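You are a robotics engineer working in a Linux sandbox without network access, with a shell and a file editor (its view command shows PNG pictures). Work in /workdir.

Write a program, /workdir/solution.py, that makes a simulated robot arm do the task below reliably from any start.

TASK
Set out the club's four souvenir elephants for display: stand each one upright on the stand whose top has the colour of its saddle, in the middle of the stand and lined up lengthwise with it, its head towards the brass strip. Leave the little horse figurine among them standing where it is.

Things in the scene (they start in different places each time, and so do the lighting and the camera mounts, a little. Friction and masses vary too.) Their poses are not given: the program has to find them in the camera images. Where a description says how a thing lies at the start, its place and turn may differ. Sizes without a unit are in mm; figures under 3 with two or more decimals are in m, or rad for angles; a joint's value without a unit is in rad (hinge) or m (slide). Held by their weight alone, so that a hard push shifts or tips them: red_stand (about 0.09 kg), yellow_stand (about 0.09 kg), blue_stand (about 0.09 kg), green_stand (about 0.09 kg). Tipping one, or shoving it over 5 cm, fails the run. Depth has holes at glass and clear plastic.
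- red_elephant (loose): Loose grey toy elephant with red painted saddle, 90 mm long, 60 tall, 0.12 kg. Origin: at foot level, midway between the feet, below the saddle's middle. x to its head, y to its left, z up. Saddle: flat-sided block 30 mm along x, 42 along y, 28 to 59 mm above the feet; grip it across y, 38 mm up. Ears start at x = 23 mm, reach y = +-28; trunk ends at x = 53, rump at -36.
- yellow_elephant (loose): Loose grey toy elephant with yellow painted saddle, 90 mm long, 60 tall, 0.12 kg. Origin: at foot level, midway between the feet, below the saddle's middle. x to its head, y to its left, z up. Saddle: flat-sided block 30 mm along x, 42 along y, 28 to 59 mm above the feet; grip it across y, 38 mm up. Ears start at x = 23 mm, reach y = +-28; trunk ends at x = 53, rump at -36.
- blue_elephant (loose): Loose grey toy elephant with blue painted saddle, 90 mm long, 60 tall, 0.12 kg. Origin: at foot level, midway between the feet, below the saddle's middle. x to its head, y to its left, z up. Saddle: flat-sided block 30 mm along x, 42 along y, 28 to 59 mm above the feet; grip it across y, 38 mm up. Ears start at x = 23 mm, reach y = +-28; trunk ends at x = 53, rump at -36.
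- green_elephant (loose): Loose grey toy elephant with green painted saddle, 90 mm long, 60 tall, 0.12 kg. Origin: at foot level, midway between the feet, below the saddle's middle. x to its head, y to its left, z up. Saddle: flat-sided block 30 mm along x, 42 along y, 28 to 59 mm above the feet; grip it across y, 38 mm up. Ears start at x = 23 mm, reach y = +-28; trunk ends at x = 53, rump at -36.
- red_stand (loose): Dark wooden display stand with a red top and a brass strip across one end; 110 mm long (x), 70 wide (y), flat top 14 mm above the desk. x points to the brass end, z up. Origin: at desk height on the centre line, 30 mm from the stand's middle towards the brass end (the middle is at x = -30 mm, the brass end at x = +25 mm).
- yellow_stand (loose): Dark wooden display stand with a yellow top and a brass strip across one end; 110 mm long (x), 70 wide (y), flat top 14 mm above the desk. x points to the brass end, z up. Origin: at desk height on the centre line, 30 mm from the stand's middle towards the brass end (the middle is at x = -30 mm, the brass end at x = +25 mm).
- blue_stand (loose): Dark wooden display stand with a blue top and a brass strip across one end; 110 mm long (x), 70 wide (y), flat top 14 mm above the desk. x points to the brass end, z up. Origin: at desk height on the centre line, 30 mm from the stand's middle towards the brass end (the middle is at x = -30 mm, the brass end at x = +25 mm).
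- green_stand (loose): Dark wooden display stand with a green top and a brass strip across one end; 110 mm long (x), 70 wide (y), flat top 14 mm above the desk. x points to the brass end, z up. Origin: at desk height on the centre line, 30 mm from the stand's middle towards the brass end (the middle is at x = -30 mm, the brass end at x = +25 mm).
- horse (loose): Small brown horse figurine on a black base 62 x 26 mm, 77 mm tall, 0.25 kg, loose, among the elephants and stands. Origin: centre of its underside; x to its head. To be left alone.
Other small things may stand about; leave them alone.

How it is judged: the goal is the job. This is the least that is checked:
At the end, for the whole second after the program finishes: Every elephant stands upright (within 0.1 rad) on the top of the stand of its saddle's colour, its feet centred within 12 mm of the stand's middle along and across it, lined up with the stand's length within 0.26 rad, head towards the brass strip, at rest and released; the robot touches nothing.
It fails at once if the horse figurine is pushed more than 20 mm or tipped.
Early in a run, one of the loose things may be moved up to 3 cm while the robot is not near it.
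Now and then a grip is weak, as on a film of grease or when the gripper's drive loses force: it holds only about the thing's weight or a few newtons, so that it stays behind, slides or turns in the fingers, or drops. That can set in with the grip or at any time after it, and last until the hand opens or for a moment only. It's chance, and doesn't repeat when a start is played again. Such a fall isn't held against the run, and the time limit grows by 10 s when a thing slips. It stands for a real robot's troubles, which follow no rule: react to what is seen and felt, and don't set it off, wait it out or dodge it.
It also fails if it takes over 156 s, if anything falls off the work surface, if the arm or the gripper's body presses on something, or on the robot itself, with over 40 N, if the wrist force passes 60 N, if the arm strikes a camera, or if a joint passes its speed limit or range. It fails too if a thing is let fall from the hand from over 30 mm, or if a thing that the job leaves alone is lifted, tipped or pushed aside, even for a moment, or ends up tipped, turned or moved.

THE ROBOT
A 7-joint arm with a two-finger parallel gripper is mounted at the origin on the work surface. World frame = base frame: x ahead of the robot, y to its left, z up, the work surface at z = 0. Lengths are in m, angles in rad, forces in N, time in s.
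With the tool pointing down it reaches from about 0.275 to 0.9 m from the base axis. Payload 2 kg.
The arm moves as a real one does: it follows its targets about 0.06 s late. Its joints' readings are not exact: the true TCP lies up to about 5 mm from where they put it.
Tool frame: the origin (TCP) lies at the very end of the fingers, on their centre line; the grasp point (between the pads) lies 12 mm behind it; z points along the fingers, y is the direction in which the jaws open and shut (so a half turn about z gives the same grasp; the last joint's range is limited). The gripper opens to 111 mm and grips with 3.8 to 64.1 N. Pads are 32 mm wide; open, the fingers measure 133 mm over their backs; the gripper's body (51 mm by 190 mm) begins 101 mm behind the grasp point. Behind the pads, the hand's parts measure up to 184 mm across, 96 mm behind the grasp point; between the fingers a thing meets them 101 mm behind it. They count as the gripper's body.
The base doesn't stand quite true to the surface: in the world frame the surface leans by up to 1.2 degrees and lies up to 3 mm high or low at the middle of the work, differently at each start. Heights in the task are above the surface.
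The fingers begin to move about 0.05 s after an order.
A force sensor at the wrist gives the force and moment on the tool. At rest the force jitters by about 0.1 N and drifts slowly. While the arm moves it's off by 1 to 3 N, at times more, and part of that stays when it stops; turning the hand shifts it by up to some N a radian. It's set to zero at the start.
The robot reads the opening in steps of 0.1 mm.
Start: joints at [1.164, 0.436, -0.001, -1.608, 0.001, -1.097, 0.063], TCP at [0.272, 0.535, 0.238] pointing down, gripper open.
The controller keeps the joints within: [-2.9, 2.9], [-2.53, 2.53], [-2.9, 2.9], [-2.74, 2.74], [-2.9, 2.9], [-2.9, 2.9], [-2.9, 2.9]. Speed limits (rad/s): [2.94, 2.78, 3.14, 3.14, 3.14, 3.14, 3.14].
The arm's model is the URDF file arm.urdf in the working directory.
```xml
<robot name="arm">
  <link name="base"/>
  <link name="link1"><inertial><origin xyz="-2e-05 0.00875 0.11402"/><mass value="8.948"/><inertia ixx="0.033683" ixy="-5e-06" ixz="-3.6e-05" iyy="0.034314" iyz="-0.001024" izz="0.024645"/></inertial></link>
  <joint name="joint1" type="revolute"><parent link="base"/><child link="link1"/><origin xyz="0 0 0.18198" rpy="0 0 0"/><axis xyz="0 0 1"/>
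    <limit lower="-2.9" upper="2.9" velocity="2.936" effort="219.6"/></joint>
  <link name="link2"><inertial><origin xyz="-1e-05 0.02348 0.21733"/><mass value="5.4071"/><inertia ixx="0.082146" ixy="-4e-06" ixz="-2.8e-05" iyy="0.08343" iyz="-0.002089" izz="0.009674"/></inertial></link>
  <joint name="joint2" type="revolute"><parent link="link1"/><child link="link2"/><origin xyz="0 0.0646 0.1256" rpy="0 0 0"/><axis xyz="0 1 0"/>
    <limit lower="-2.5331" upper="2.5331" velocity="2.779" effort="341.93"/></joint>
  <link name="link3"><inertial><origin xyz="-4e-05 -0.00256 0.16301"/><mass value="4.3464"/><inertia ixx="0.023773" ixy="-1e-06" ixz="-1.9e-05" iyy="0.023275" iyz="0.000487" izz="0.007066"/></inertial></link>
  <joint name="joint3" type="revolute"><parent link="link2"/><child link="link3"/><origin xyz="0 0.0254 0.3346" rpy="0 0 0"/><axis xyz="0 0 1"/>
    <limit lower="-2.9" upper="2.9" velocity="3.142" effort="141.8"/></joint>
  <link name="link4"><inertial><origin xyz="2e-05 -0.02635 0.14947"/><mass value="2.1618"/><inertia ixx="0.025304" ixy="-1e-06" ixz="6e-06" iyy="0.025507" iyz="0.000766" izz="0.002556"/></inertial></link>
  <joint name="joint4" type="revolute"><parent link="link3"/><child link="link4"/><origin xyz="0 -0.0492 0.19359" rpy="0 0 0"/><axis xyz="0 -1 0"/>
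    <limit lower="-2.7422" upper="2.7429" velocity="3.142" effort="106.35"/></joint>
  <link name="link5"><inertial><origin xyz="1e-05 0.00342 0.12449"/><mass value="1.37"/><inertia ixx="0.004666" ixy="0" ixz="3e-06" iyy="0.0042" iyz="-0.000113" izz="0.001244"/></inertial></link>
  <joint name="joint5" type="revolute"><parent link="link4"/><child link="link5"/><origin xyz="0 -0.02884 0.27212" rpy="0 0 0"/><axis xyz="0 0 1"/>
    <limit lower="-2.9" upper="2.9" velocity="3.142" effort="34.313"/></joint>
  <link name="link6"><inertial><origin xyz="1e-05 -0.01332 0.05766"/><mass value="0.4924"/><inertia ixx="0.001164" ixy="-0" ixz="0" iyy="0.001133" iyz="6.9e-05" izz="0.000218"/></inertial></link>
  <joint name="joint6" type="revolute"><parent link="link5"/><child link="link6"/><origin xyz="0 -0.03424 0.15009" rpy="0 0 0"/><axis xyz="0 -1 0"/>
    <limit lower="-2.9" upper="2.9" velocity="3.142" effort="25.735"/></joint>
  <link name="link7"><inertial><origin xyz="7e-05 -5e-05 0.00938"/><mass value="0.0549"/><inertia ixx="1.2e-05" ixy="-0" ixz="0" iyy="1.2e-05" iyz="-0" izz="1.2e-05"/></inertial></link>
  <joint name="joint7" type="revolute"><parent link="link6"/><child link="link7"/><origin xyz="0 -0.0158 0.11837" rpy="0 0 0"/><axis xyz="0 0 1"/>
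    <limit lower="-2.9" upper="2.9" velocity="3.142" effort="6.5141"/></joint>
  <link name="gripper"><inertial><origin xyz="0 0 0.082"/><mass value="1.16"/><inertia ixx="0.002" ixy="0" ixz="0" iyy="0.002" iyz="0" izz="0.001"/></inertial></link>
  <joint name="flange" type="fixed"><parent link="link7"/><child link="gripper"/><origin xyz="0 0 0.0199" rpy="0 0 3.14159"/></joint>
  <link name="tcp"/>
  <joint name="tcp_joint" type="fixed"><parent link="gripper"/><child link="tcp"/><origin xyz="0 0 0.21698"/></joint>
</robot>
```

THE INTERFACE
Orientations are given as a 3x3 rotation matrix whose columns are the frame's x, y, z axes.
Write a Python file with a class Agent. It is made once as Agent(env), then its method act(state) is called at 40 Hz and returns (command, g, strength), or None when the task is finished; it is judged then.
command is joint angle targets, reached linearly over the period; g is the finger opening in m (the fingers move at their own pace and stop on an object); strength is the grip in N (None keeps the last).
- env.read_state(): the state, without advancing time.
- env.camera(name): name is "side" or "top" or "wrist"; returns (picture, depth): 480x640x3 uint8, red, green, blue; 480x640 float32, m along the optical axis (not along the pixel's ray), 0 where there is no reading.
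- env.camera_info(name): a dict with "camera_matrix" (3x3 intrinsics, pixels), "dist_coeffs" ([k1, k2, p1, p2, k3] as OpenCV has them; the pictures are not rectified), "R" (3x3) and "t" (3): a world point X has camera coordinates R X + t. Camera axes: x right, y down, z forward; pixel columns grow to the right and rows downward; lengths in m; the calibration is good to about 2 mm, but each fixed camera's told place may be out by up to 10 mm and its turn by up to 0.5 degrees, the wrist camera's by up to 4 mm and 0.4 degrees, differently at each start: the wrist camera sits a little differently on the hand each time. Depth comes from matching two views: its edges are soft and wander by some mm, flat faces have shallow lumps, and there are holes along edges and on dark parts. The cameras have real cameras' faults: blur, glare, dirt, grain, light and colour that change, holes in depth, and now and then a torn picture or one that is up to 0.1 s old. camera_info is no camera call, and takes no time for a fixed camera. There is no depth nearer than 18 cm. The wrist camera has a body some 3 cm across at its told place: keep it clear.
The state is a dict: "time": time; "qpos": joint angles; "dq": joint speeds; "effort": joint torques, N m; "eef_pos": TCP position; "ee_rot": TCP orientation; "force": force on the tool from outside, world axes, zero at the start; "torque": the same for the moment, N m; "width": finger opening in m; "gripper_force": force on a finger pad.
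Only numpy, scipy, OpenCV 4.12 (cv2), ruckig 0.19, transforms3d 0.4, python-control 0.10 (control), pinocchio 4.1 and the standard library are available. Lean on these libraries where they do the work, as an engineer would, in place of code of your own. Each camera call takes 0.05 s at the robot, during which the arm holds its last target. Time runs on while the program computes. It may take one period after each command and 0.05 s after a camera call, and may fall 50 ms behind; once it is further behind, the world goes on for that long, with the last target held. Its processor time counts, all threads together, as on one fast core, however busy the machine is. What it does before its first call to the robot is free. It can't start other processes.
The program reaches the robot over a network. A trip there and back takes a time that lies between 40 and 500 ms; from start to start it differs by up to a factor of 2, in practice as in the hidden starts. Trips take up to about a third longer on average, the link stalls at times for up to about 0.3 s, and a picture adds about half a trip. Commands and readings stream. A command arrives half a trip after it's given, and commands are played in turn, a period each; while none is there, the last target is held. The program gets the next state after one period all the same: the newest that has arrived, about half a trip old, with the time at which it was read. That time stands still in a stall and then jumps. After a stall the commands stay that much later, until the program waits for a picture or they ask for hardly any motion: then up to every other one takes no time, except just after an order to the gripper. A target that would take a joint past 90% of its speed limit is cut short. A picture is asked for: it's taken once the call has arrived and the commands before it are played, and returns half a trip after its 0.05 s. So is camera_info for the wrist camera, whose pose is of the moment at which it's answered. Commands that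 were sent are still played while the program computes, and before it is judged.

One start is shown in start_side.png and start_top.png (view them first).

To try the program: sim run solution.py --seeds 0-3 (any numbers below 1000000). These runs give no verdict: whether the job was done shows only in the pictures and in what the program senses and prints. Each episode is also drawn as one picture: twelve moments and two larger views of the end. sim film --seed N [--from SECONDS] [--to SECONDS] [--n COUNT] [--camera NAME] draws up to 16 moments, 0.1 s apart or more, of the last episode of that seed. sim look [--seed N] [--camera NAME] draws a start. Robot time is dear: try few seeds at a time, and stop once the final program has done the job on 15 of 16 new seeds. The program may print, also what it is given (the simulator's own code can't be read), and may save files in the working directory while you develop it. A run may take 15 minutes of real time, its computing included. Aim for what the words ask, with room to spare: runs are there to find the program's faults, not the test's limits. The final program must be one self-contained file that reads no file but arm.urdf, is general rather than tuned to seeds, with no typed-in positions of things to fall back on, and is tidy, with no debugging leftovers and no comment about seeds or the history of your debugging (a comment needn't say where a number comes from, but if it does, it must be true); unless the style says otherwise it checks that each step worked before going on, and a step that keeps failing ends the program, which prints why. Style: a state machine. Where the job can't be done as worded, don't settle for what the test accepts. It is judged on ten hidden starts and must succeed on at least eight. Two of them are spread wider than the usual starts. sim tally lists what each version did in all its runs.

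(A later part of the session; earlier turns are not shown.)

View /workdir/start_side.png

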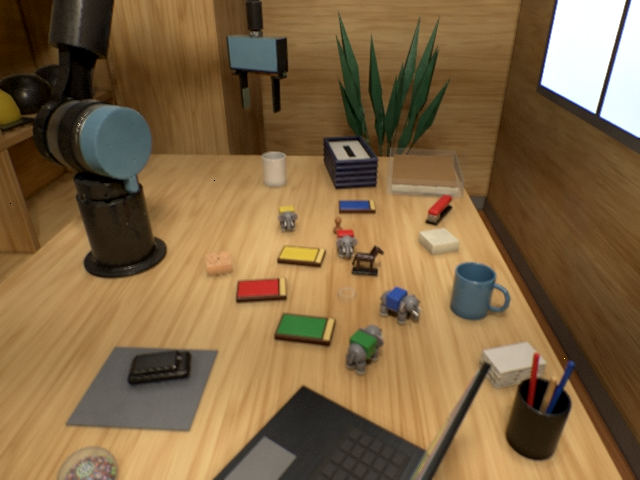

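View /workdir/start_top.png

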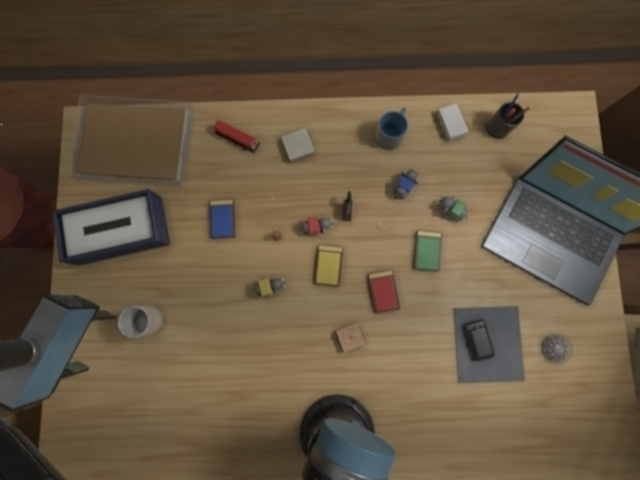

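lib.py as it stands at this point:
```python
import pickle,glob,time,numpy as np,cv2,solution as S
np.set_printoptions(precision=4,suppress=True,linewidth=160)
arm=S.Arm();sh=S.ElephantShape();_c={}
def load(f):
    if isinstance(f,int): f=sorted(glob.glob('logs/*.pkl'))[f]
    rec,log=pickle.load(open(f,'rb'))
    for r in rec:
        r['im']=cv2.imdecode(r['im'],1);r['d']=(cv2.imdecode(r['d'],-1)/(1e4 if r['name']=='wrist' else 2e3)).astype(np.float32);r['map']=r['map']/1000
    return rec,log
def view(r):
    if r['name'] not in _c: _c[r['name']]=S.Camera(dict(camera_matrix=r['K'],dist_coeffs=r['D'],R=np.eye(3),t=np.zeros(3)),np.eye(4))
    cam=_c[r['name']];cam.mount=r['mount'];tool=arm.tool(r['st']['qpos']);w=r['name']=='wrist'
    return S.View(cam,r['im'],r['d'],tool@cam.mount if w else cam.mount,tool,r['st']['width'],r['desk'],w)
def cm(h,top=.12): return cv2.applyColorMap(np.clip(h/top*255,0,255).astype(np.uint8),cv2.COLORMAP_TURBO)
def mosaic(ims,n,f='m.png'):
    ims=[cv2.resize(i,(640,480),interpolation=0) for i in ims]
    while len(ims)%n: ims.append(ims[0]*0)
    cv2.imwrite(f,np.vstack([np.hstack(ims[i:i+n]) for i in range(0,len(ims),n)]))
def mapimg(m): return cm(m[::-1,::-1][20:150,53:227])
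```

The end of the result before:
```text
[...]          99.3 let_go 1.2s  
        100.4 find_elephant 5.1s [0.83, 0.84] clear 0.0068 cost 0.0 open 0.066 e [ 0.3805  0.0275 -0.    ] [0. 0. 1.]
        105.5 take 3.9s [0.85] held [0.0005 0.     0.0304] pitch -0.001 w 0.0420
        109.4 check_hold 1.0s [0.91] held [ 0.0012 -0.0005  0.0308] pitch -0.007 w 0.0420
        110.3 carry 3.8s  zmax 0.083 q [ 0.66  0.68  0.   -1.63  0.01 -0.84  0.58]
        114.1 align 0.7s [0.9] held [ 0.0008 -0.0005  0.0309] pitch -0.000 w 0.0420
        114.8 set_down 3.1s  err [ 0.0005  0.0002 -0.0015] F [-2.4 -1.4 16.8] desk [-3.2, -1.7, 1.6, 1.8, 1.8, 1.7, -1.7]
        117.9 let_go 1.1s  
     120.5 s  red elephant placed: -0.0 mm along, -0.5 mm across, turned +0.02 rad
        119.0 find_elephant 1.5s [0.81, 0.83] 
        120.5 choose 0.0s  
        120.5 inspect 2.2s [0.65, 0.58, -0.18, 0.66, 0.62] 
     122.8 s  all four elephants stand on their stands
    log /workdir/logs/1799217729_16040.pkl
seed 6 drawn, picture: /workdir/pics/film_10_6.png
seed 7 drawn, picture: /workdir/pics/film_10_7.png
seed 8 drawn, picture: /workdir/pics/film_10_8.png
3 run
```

```bash
cd /workdir; sim film --seed 7 --from 13.3 --to 14.8 --n 16 --camera side; python - <<'EOF'
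from lib import *
ims=[];pts=[]
for k in (1,2):
  rec,log=load(k);n=0
  for r in rec:
    if r['now']=='find_elephant' and r['name']=='wrist':
        v=view(r);e=sh.find(v,r['colour'],r['eleph'][r['colour']])
        if e is None or S.is_upright(e): continue
        n+=1
        if n>3: continue
        ob=v.obstacles(e[:3,3],S.to_parent(e,sh.surface))
        tool,w,o,a=next(S.length_grips(e));L=S.to_local(tool,ob)
        for b in S.hand_boxes(o,w+.003):
            d=S.box_distance(L,*b);print(d.min().round(4),S.to_local(e,ob[d.argmin()]),round(ob[d.argmin()][2],3),end=' | ')
        print(S.hand_clearance(tool,o,w+.003,ob[:0]),S.hand_clearance(tool,o,w+.003,S.to_parent(e,sh.ears)))
        im=r['im'][...,::-1].copy();im[v.pixels(ob)]=(255,0,255);im[~v.free]//=2;h=cm(v.height,.06);h[~v.valid]=0
        h[v.pixels(S.to_parent(e,sh.surface[::5]))]=255
        u,w_=[int(x[0]) for x in v.pixels(S.to_parent(e,S.LENGTH_GRIP_POINT[None]))];sl=np.s_[max(u-90,0):u+90,max(w_-120,0):w_+120]
        ims+=[im,r['im'][sl][...,::-1],h[sl]]
mosaic(ims[:15],3)
EOF
```

View /workdir/m.png

```text
picture: /workdir/pics/part_0_7.png
0.0673 [ 0.0318 -0.0192  0.0173] 0.01 | -0.0029 [ 0.0731 -0.0056  0.0452] 0.03 | 0.0581 [ 0.0628 -0.0024  0.1104] 0.032 | 0.1442 [0.037  0.0016 0.0978] 0.032 | 0.1481 [ 0.0732 -0.0053  0.1303] 0.031 | 0.010802426752831001 0.010802426752831001
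0.0316 [-0.0756  0.0658  0.0372] 0.076 | -0.0037 [ 0.0715 -0.0074  0.0427] 0.028 | 0.0419 [-0.0791  0.0815  0.0394] 0.09 | 0.1276 [-0.0737  0.0803  0.0372] 0.09 | 0.1489 [ 0.0737 -0.0048  0.1302] 0.03 | 0.010738932480718513 0.010738932480718513
0.0165 [-0.0682  0.0207  0.0103] 0.033 | -0.0043 [ 0.071  -0.0056  0.0431] 0.029 | 0.048 [-0.0666  0.081   0.0278] 0.092 | 0.1279 [-0.0666  0.081   0.0278] 0.092 | 0.1483 [ 0.0759 -0.0032  0.1295] 0.032 | 0.010843534204524947 0.010843534204524947
-0.0112 [-0.0393 -0.0253  0.0368] 0.042 | 0.0013 [0.0513 0.01   0.0187] 0.022 | 0.0393 [-0.033  -0.0385  0.1266] 0.055 | 0.078 [-0.0336 -0.0376  0.1439] 0.054 | 0.121 [-0.0336 -0.0376  0.1439] 0.054 | 0.010865805253325615 0.010865805253325615
-0.0111 [-0.0391 -0.0266  0.0355] 0.043 | 0.0016 [0.0512 0.0077 0.017 ] 0.024 | 0.0394 [-0.0324 -0.037   0.1242] 0.054 | 0.0788 [-0.0312 -0.0353  0.1445] 0.052 | 0.1217 [-0.0374 -0.038   0.1431] 0.054 | 0.010905128365946043 0.010905128365946043
0.031 [-0.0071  0.0161  0.0165] 0.006 | 0.0019 [0.0511 0.0064 0.017 ] 0.026 | 0.0386 [-0.0342 -0.0377  0.1224] 0.054 | 0.0792 [-0.0355 -0.037   0.144 ] 0.053 | 0.1217 [-0.0372 -0.0382  0.1431] 0.054 | 0.0108091969597624 0.0108091969597624
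```

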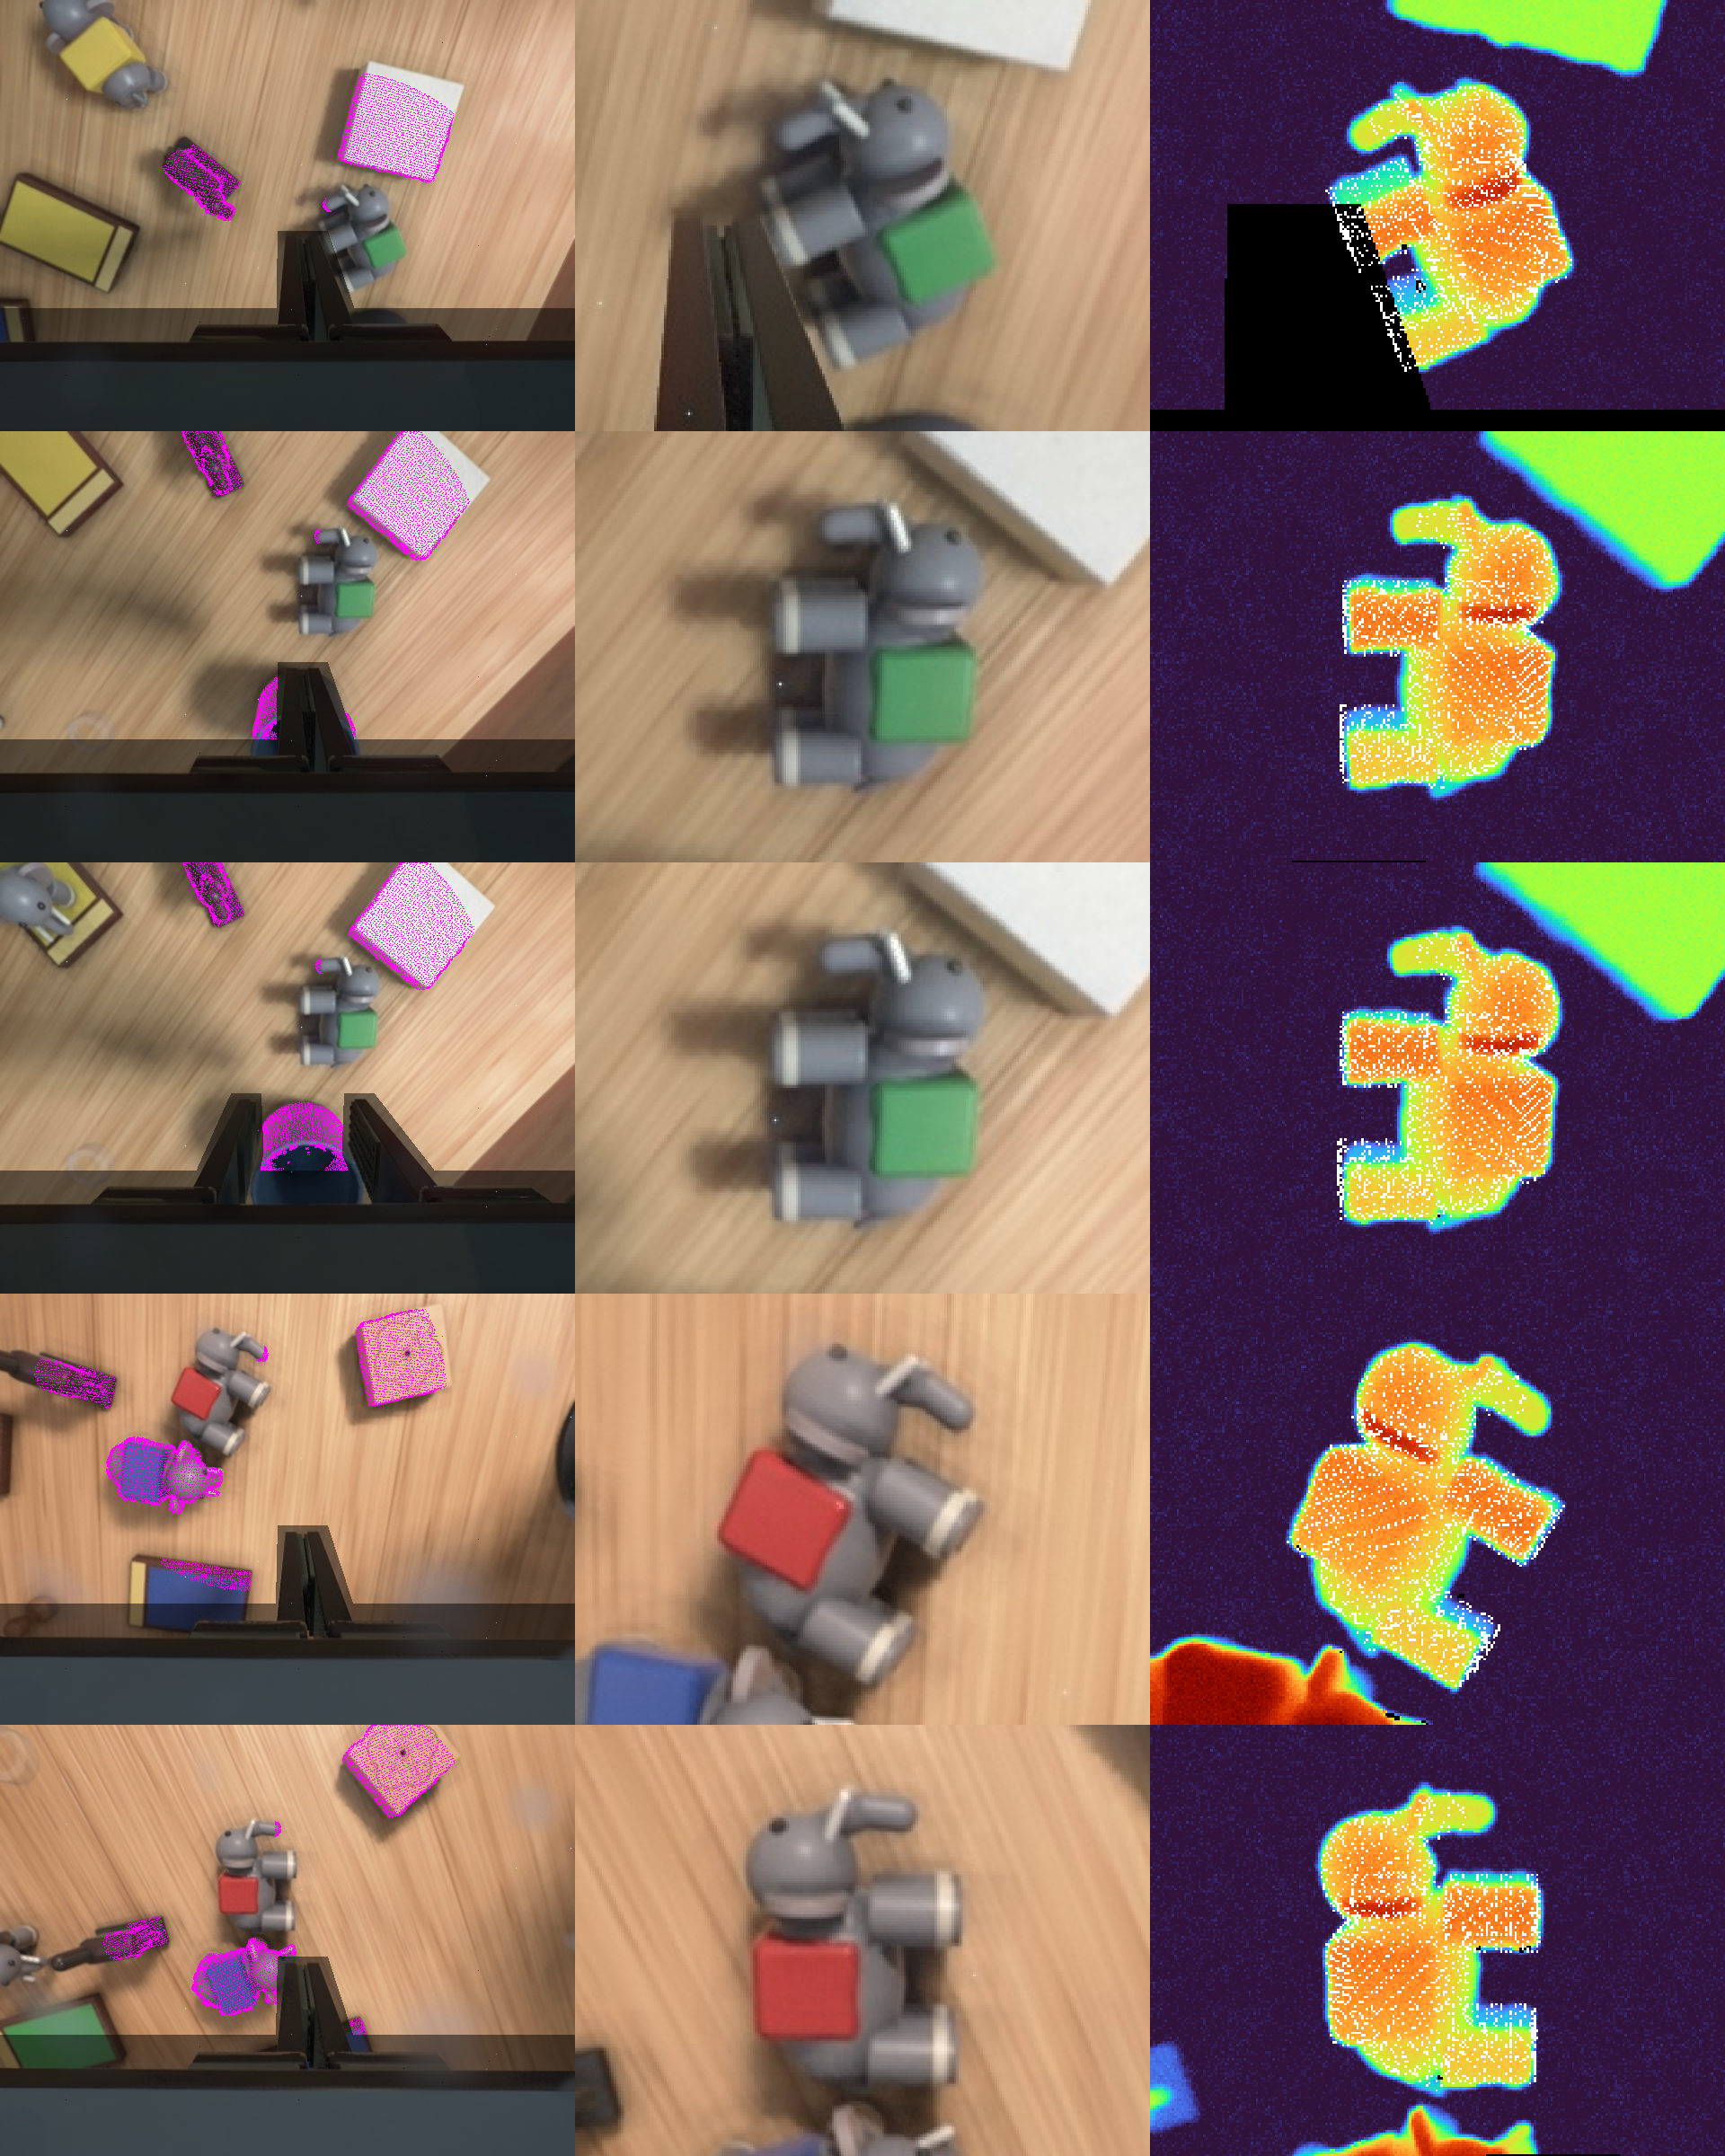

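```bash
cd /workdir; sim film --seed 7 --from 13.5 --to 14.4 --n 10 --camera wrist;  python - <<'EOF'
from lib import *
for k,(a,b) in ((1,(13.5,14.3)),(2,(13.8,14.5))):
  rec,log=load(k)
  for st,r,n in log:
    if a<st['time']<b: print(round(st['time'],3),st['eef_pos'],st['dq'][6].round(2),st['force'].round(1),round(st['width'],4),round(st['gripper_force'],1),r[1])
EOF
ls -t pics | head -2; grep -n "^class \|^def \|    def " solution.py | awk -F: '{print $1,$2}' | tr '\n' ';' | cut -c1-3000
```

View /workdir/pics/part_1_7.png

```text
picture: /workdir/pics/part_1_7.png
13.508 [ 0.7007 -0.1466  0.0706] 0.83 [-0.3 -0.6 -1.4] 0.042 16.0 0.0
13.533 [ 0.7009 -0.1419  0.0706] 0.84 [-0.1 -0.7 -2. ] 0.042 16.0 0.0
13.558 [ 0.7012 -0.1372  0.0708] 0.85 [-0.1 -0.9 -2. ] 0.042 16.0 0.0
13.583 [ 0.7014 -0.1325  0.071 ] 0.85 [ 0.5 -0.5 -1.9] 0.042 16.0 0.0
13.608 [ 0.7015 -0.1278  0.0711] 0.84 [ 0.2  0.4 -2.1] 0.042 16.0 0.0
13.633 [ 0.7014 -0.1232  0.0712] 0.84 [-0.3 -0.1 -1.3] 0.042 16.0 0.0
13.658 [ 0.7013 -0.1186  0.0715] 0.83 [-0.5 -0.7 -1.3] 0.0422 0.0 0.0
13.683 [ 0.7012 -0.1141  0.0719] 0.82 [-0.3 -0.7 -0.6] 0.0425 0.0 0.0
13.708 [ 0.7008 -0.1097  0.0725] 0.8 [-0.4 -0.2 -1.4] 0.0426 0.0 0.0
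13.733 [ 0.7006 -0.1055  0.0735] 0.78 [-0.3 -0.3 -1.4] 0.0427 0.0 0.0
13.75 [ 0.7004 -0.1027  0.0742] 0.77 [ 0.4 -0.4 -1.1] 0.0427 0.0 0.0
13.783 [ 0.7    -0.0974  0.0764] 0.75 [ 0.  -0.  -0.6] 0.0427 0.0 0.0
13.808 [ 0.6996 -0.0935  0.0785] 0.74 [ 0.5 -0.3 -0.4] 0.0427 0.0 0.0
13.825 [ 0.6994 -0.091   0.08  ] 0.73 [-0.5  0.1 -0.3] 0.0428 0.0 0.0
13.858 [ 0.6988 -0.0861  0.0834] 0.74 [-0.2  0.1 -1. ] 0.0428 0.0 0.0
13.883 [ 0.6985 -0.0824  0.0859] 0.74 [-0.8  0.3 -0.6] 0.0428 0.0 0.0
13.908 [ 0.6982 -0.0787  0.0885] 0.76 [ 0.1  0.  -0.2] 0.0417 0.0 0.0
13.933 [ 0.6979 -0.0749  0.0907] 0.77 [-0.1  0.1 -0.3] 0.0381 0.0 0.0
13.958 [ 0.6976 -0.071   0.0927] 0.79 [-0.3 -0.1  0.3] 0.0329 0.0 0.0
13.983 [ 0.697  -0.067   0.0941] 0.81 [0.1 0.1 0.4] 0.027 0.0 0.0
13.992 [ 0.6967 -0.0657  0.0945] 0.81 [-0.2 -0.1 -0.3] 0.0249 0.0 0.0
14.033 [ 0.6952 -0.0587  0.0958] 0.82 [-0.5 -0.7  0.5] 0.0137 0.0 0.0
14.05 [ 0.6946 -0.0559  0.096 ] 0.83 [-0.6 -0.8  0.2] 0.0097 0.0 0.0
14.083 [ 0.6932 -0.0501  0.0961] 0.83 [-0.4 -0.   0.5] 0.0047 0.0 0.0
14.108 [ 0.692  -0.0457  0.096 ] 0.81 [-0.   0.1 -0.1] 0.0028 0.0 0.0
14.133 [ 0.6909 -0.0413  0.0959] 0.77 [-0.5  0.3  0.1] 0.0017 0.0 0.0
14.158 [ 0.6897 -0.0372  0.0957] 0.71 [-0.9  0.7  0.2] 0.0009 0.0 0.0
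14.183 [ 0.6886 -0.0332  0.0956] 0.64 [-0.6  0.5  0.5] 0.0006 0.0 0.0
14.208 [ 0.6876 -0.0296  0.0956] 0.58 [-1.4  0.6  0.1] 0.0005 0.0 0.0
14.233 [ 0.6868 -0.0264  0.0956] 0.51 [-0.8  0.9  0.4] 0.0005 0.0 0.0
14.258 [ 0.686  -0.0236  0.0956] 0.44 [-1.   0.3  0.3] 0.0005 0.0 0.0
14.283 [ 0.6855 -0.0212  0.0957] 0.37 [-0.5  1.2  0.2] 0.0005 0.0 0.0
13.808 [ 0.3591 -0.0412  0.082 ] -0.78 [ 1.5  1.1 -1.4] 0.0419 16.0 0.0
13.825 [ 0.3572 -0.0398  0.0836] -0.78 [ 1.1  1.1 -1.1] 0.0419 16.0 0.0
13.85 [ 0.3546 -0.0376  0.0862] -0.78 [0.6 0.5 0. ] 0.0419 16.0 0.0
13.858 [ 0.3537 -0.0368  0.087 ] -0.78 [0.3 0.4 0.2] 0.0419 16.0 0.0
13.908 [ 0.349  -0.0319  0.0916] -0.82 [ 1.   1.6 -0.1] 0.0419 16.0 0.0
13.925 [ 0.3476 -0.0301  0.0928] -0.83 [0.7 1.3 0.9] 0.042 0.1 0.0
13.958 [ 0.3445 -0.0262  0.0947] -0.86 [0.6 0.4 1. ] 0.0425 0.0 0.0
13.983 [ 0.342  -0.023   0.0955] -0.86 [0.4 0.5 0.8] 0.0426 0.0 0.0
14.0 [ 0.3403 -0.0207  0.0958] -0.86 [0.7 0.8 1. ] 0.0426 0.0 0.0
14.008 [ 0.3395 -0.0196  0.096 ] -0.86 [0.2 1.3 1.3] 0.0427 0.0 0.0
14.05 [ 0.3358 -0.0134  0.096 ] -0.84 [-1.1  1.4 -0.6] 0.0394 0.0 0.0
14.083 [ 0.3334 -0.0082  0.0958] -0.82 [-1.6  1.6 -0.3] 0.0329 0.0 0.0
14.1 [ 0.3323 -0.0055  0.0957] -0.8 [-1.1  1.6 -0.7] 0.029 0.0 0.0
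14.133 [0.3309 0.0001 0.0955] -0.77 [-1.3  1.2 -0.1] 0.0205 0.0 0.0
14.142 [0.3306 0.0015 0.0954] -0.76 [-0.9  0.3 -0.3] 0.0183 0.0 0.0
14.158 [0.3301 0.0043 0.0953] -0.74 [-0.6  0.5 -0.6] 0.0137 0.0 0.0
14.208 [0.3293 0.0129 0.0951] -0.68 [0.8 1.4 0.3] 0.0047 0.0 0.0
14.233 [0.329  0.0172 0.0951] -0.64 [ 0.8  0.9 -0.1] 0.0028 0.0 0.0
14.258 [0.3288 0.0214 0.0951] -0.59 [ 1.   1.3 -0.1] 0.0017 0.0 0.0
14.283 [0.3286 0.0255 0.0951] -0.53 [0.7 2.1 0.4] 0.0009 0.0 0.0
14.3 [0.3284 0.0281 0.0951] -0.48 [ 1.   2.3 -0.1] 0.0007 0.0 0.0
14.317 [0.3282 0.0305 0.095 ] -0.45 [1.7 2.2 0.3] 0.0005 0.0 0.0
14.342 [0.3279 0.0339 0.0951] -0.39 [0.6 1.7 0.5] 0.0005 0.0 0.0
14.383 [0.3274 0.0386 0.0951] -0.3 [0.7 2.5 0. ] 0.0005 0.0 0.0
14.408 [0.3272 0.0408 0.0951] -0.26 [ 0.8  1.9 -0.3] 0.0005 0.0 0.0
14.425 [0.327  0.0421 0.0951] -0.22 [0.7 1.5 0. ] 0.0005 0.0 0.0
14.458 [0.3268 0.0441 0.0951] -0.16 [ 0.5  2.2 -0.1] 0.0005 0.0 0.0
14.483 [0.3266 0.0453 0.0951] -0.11 [ 0.3  2.1 -0.2] 0.0005 0.0 0.0
part_1_7.png
part_0_7.png
65 class Failure(Exception);69 class Unreachable(Exception);75 def make_pose(position=(0, 0, 0), turn=(0, 0, 0));82 def to_parent(pose, points);86 def to_local(pose, points);90 def relative(frame, pose);94 def wrap(angle);98 def heading(pose);102 def tilt(pose);106 def is_upright(pose);110 def upright(pose, height);114 def difference(a, b);123 def waypoint_pose(waypoint);128 def pose_waypoint(pose, near_yaw);135 def smooth_path(corners, step=0.003);146 def box_distance(points, centre, half);152 def capsule_distance(points, start, end, radius);158 def box_corners(centre, half);162 def hand_boxes(opening, inner);174 def hand_clearance(tool, opening, inner, obstacles);182 def hand_probes(opening);191 def thin_out(points, count);197 class Arm;203     def __init__(self);209     def tool(self, joints);213     def error(self, joints, target);217     def step(self, joints, target, swing);240     def trace(self, joints, targets);251 def pixel_rays(info);257 def grow(mask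, pixels);261 def without_specks(mask, size=3);265 class Camera;268     def __init__(self, info, carrier);276     def pixels(self, points);283     def mount_error(self, picture, depth, opening);307 def fit_desk(points, guess);321 class View;324     def __init__(self, camera, picture, depth, eye, tool, opening, desk, on_wrist);352     def pixels(self, points);355     def hand_mask(self, opening);365     def arm_mask(self, valid);370     def outline(self, points);376     def patches(self, colour, lowest, highest, least_area, near);391     def obstacles(self, centre, leave_out=None);401     def clear_things(self, height);409 class ElephantShape;417     def __init__(self);444     def distance(self, points, on_saddle=0);452     def refine(self, poses, points, on_saddle, motion, scales);468     def contradiction(self, view, pose, colour);480     def fit(self, view, frame, starts, mask, colour, motion);497     def find(self, view, colour, near=None, may_have_fallen=True);522     def confirm(self, view, colour, expected);531     def find_held(self, view, colour, expected, opening);545 def fit_stand(view, guess, colour=None);554     def outside(chosen, shifts);565     def misses(shift);579 def face_brass(view, stand);582     def band(x);595 def find_stand(view, colour, known=None);608 def crowds(obstacles, stand);614 def stands_well(elephant, stand, slack=1.0);620 class HeightMap;626     def __init__(self);630     def covers(cls, points);633     def cells(self, points);637     def measure(self, view, with_holes);651     def update(self, view);655     def add_changes(self, view);661     def erase(self, points);666     def widened(self, radius);670     def points(self, mask);673     def obstacles(self, centre, beyond=0.0);678     def free_places(self, near);687     def route(self, start, goal, hand, load=None);729 class Grip;737     def by_saddle(self);741 def rate_grips(candidates, obstacles);752 def saddle_grips(elephant);764 def length_grips(elephant);780 class Agent;783     def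 __init__(self, env
```

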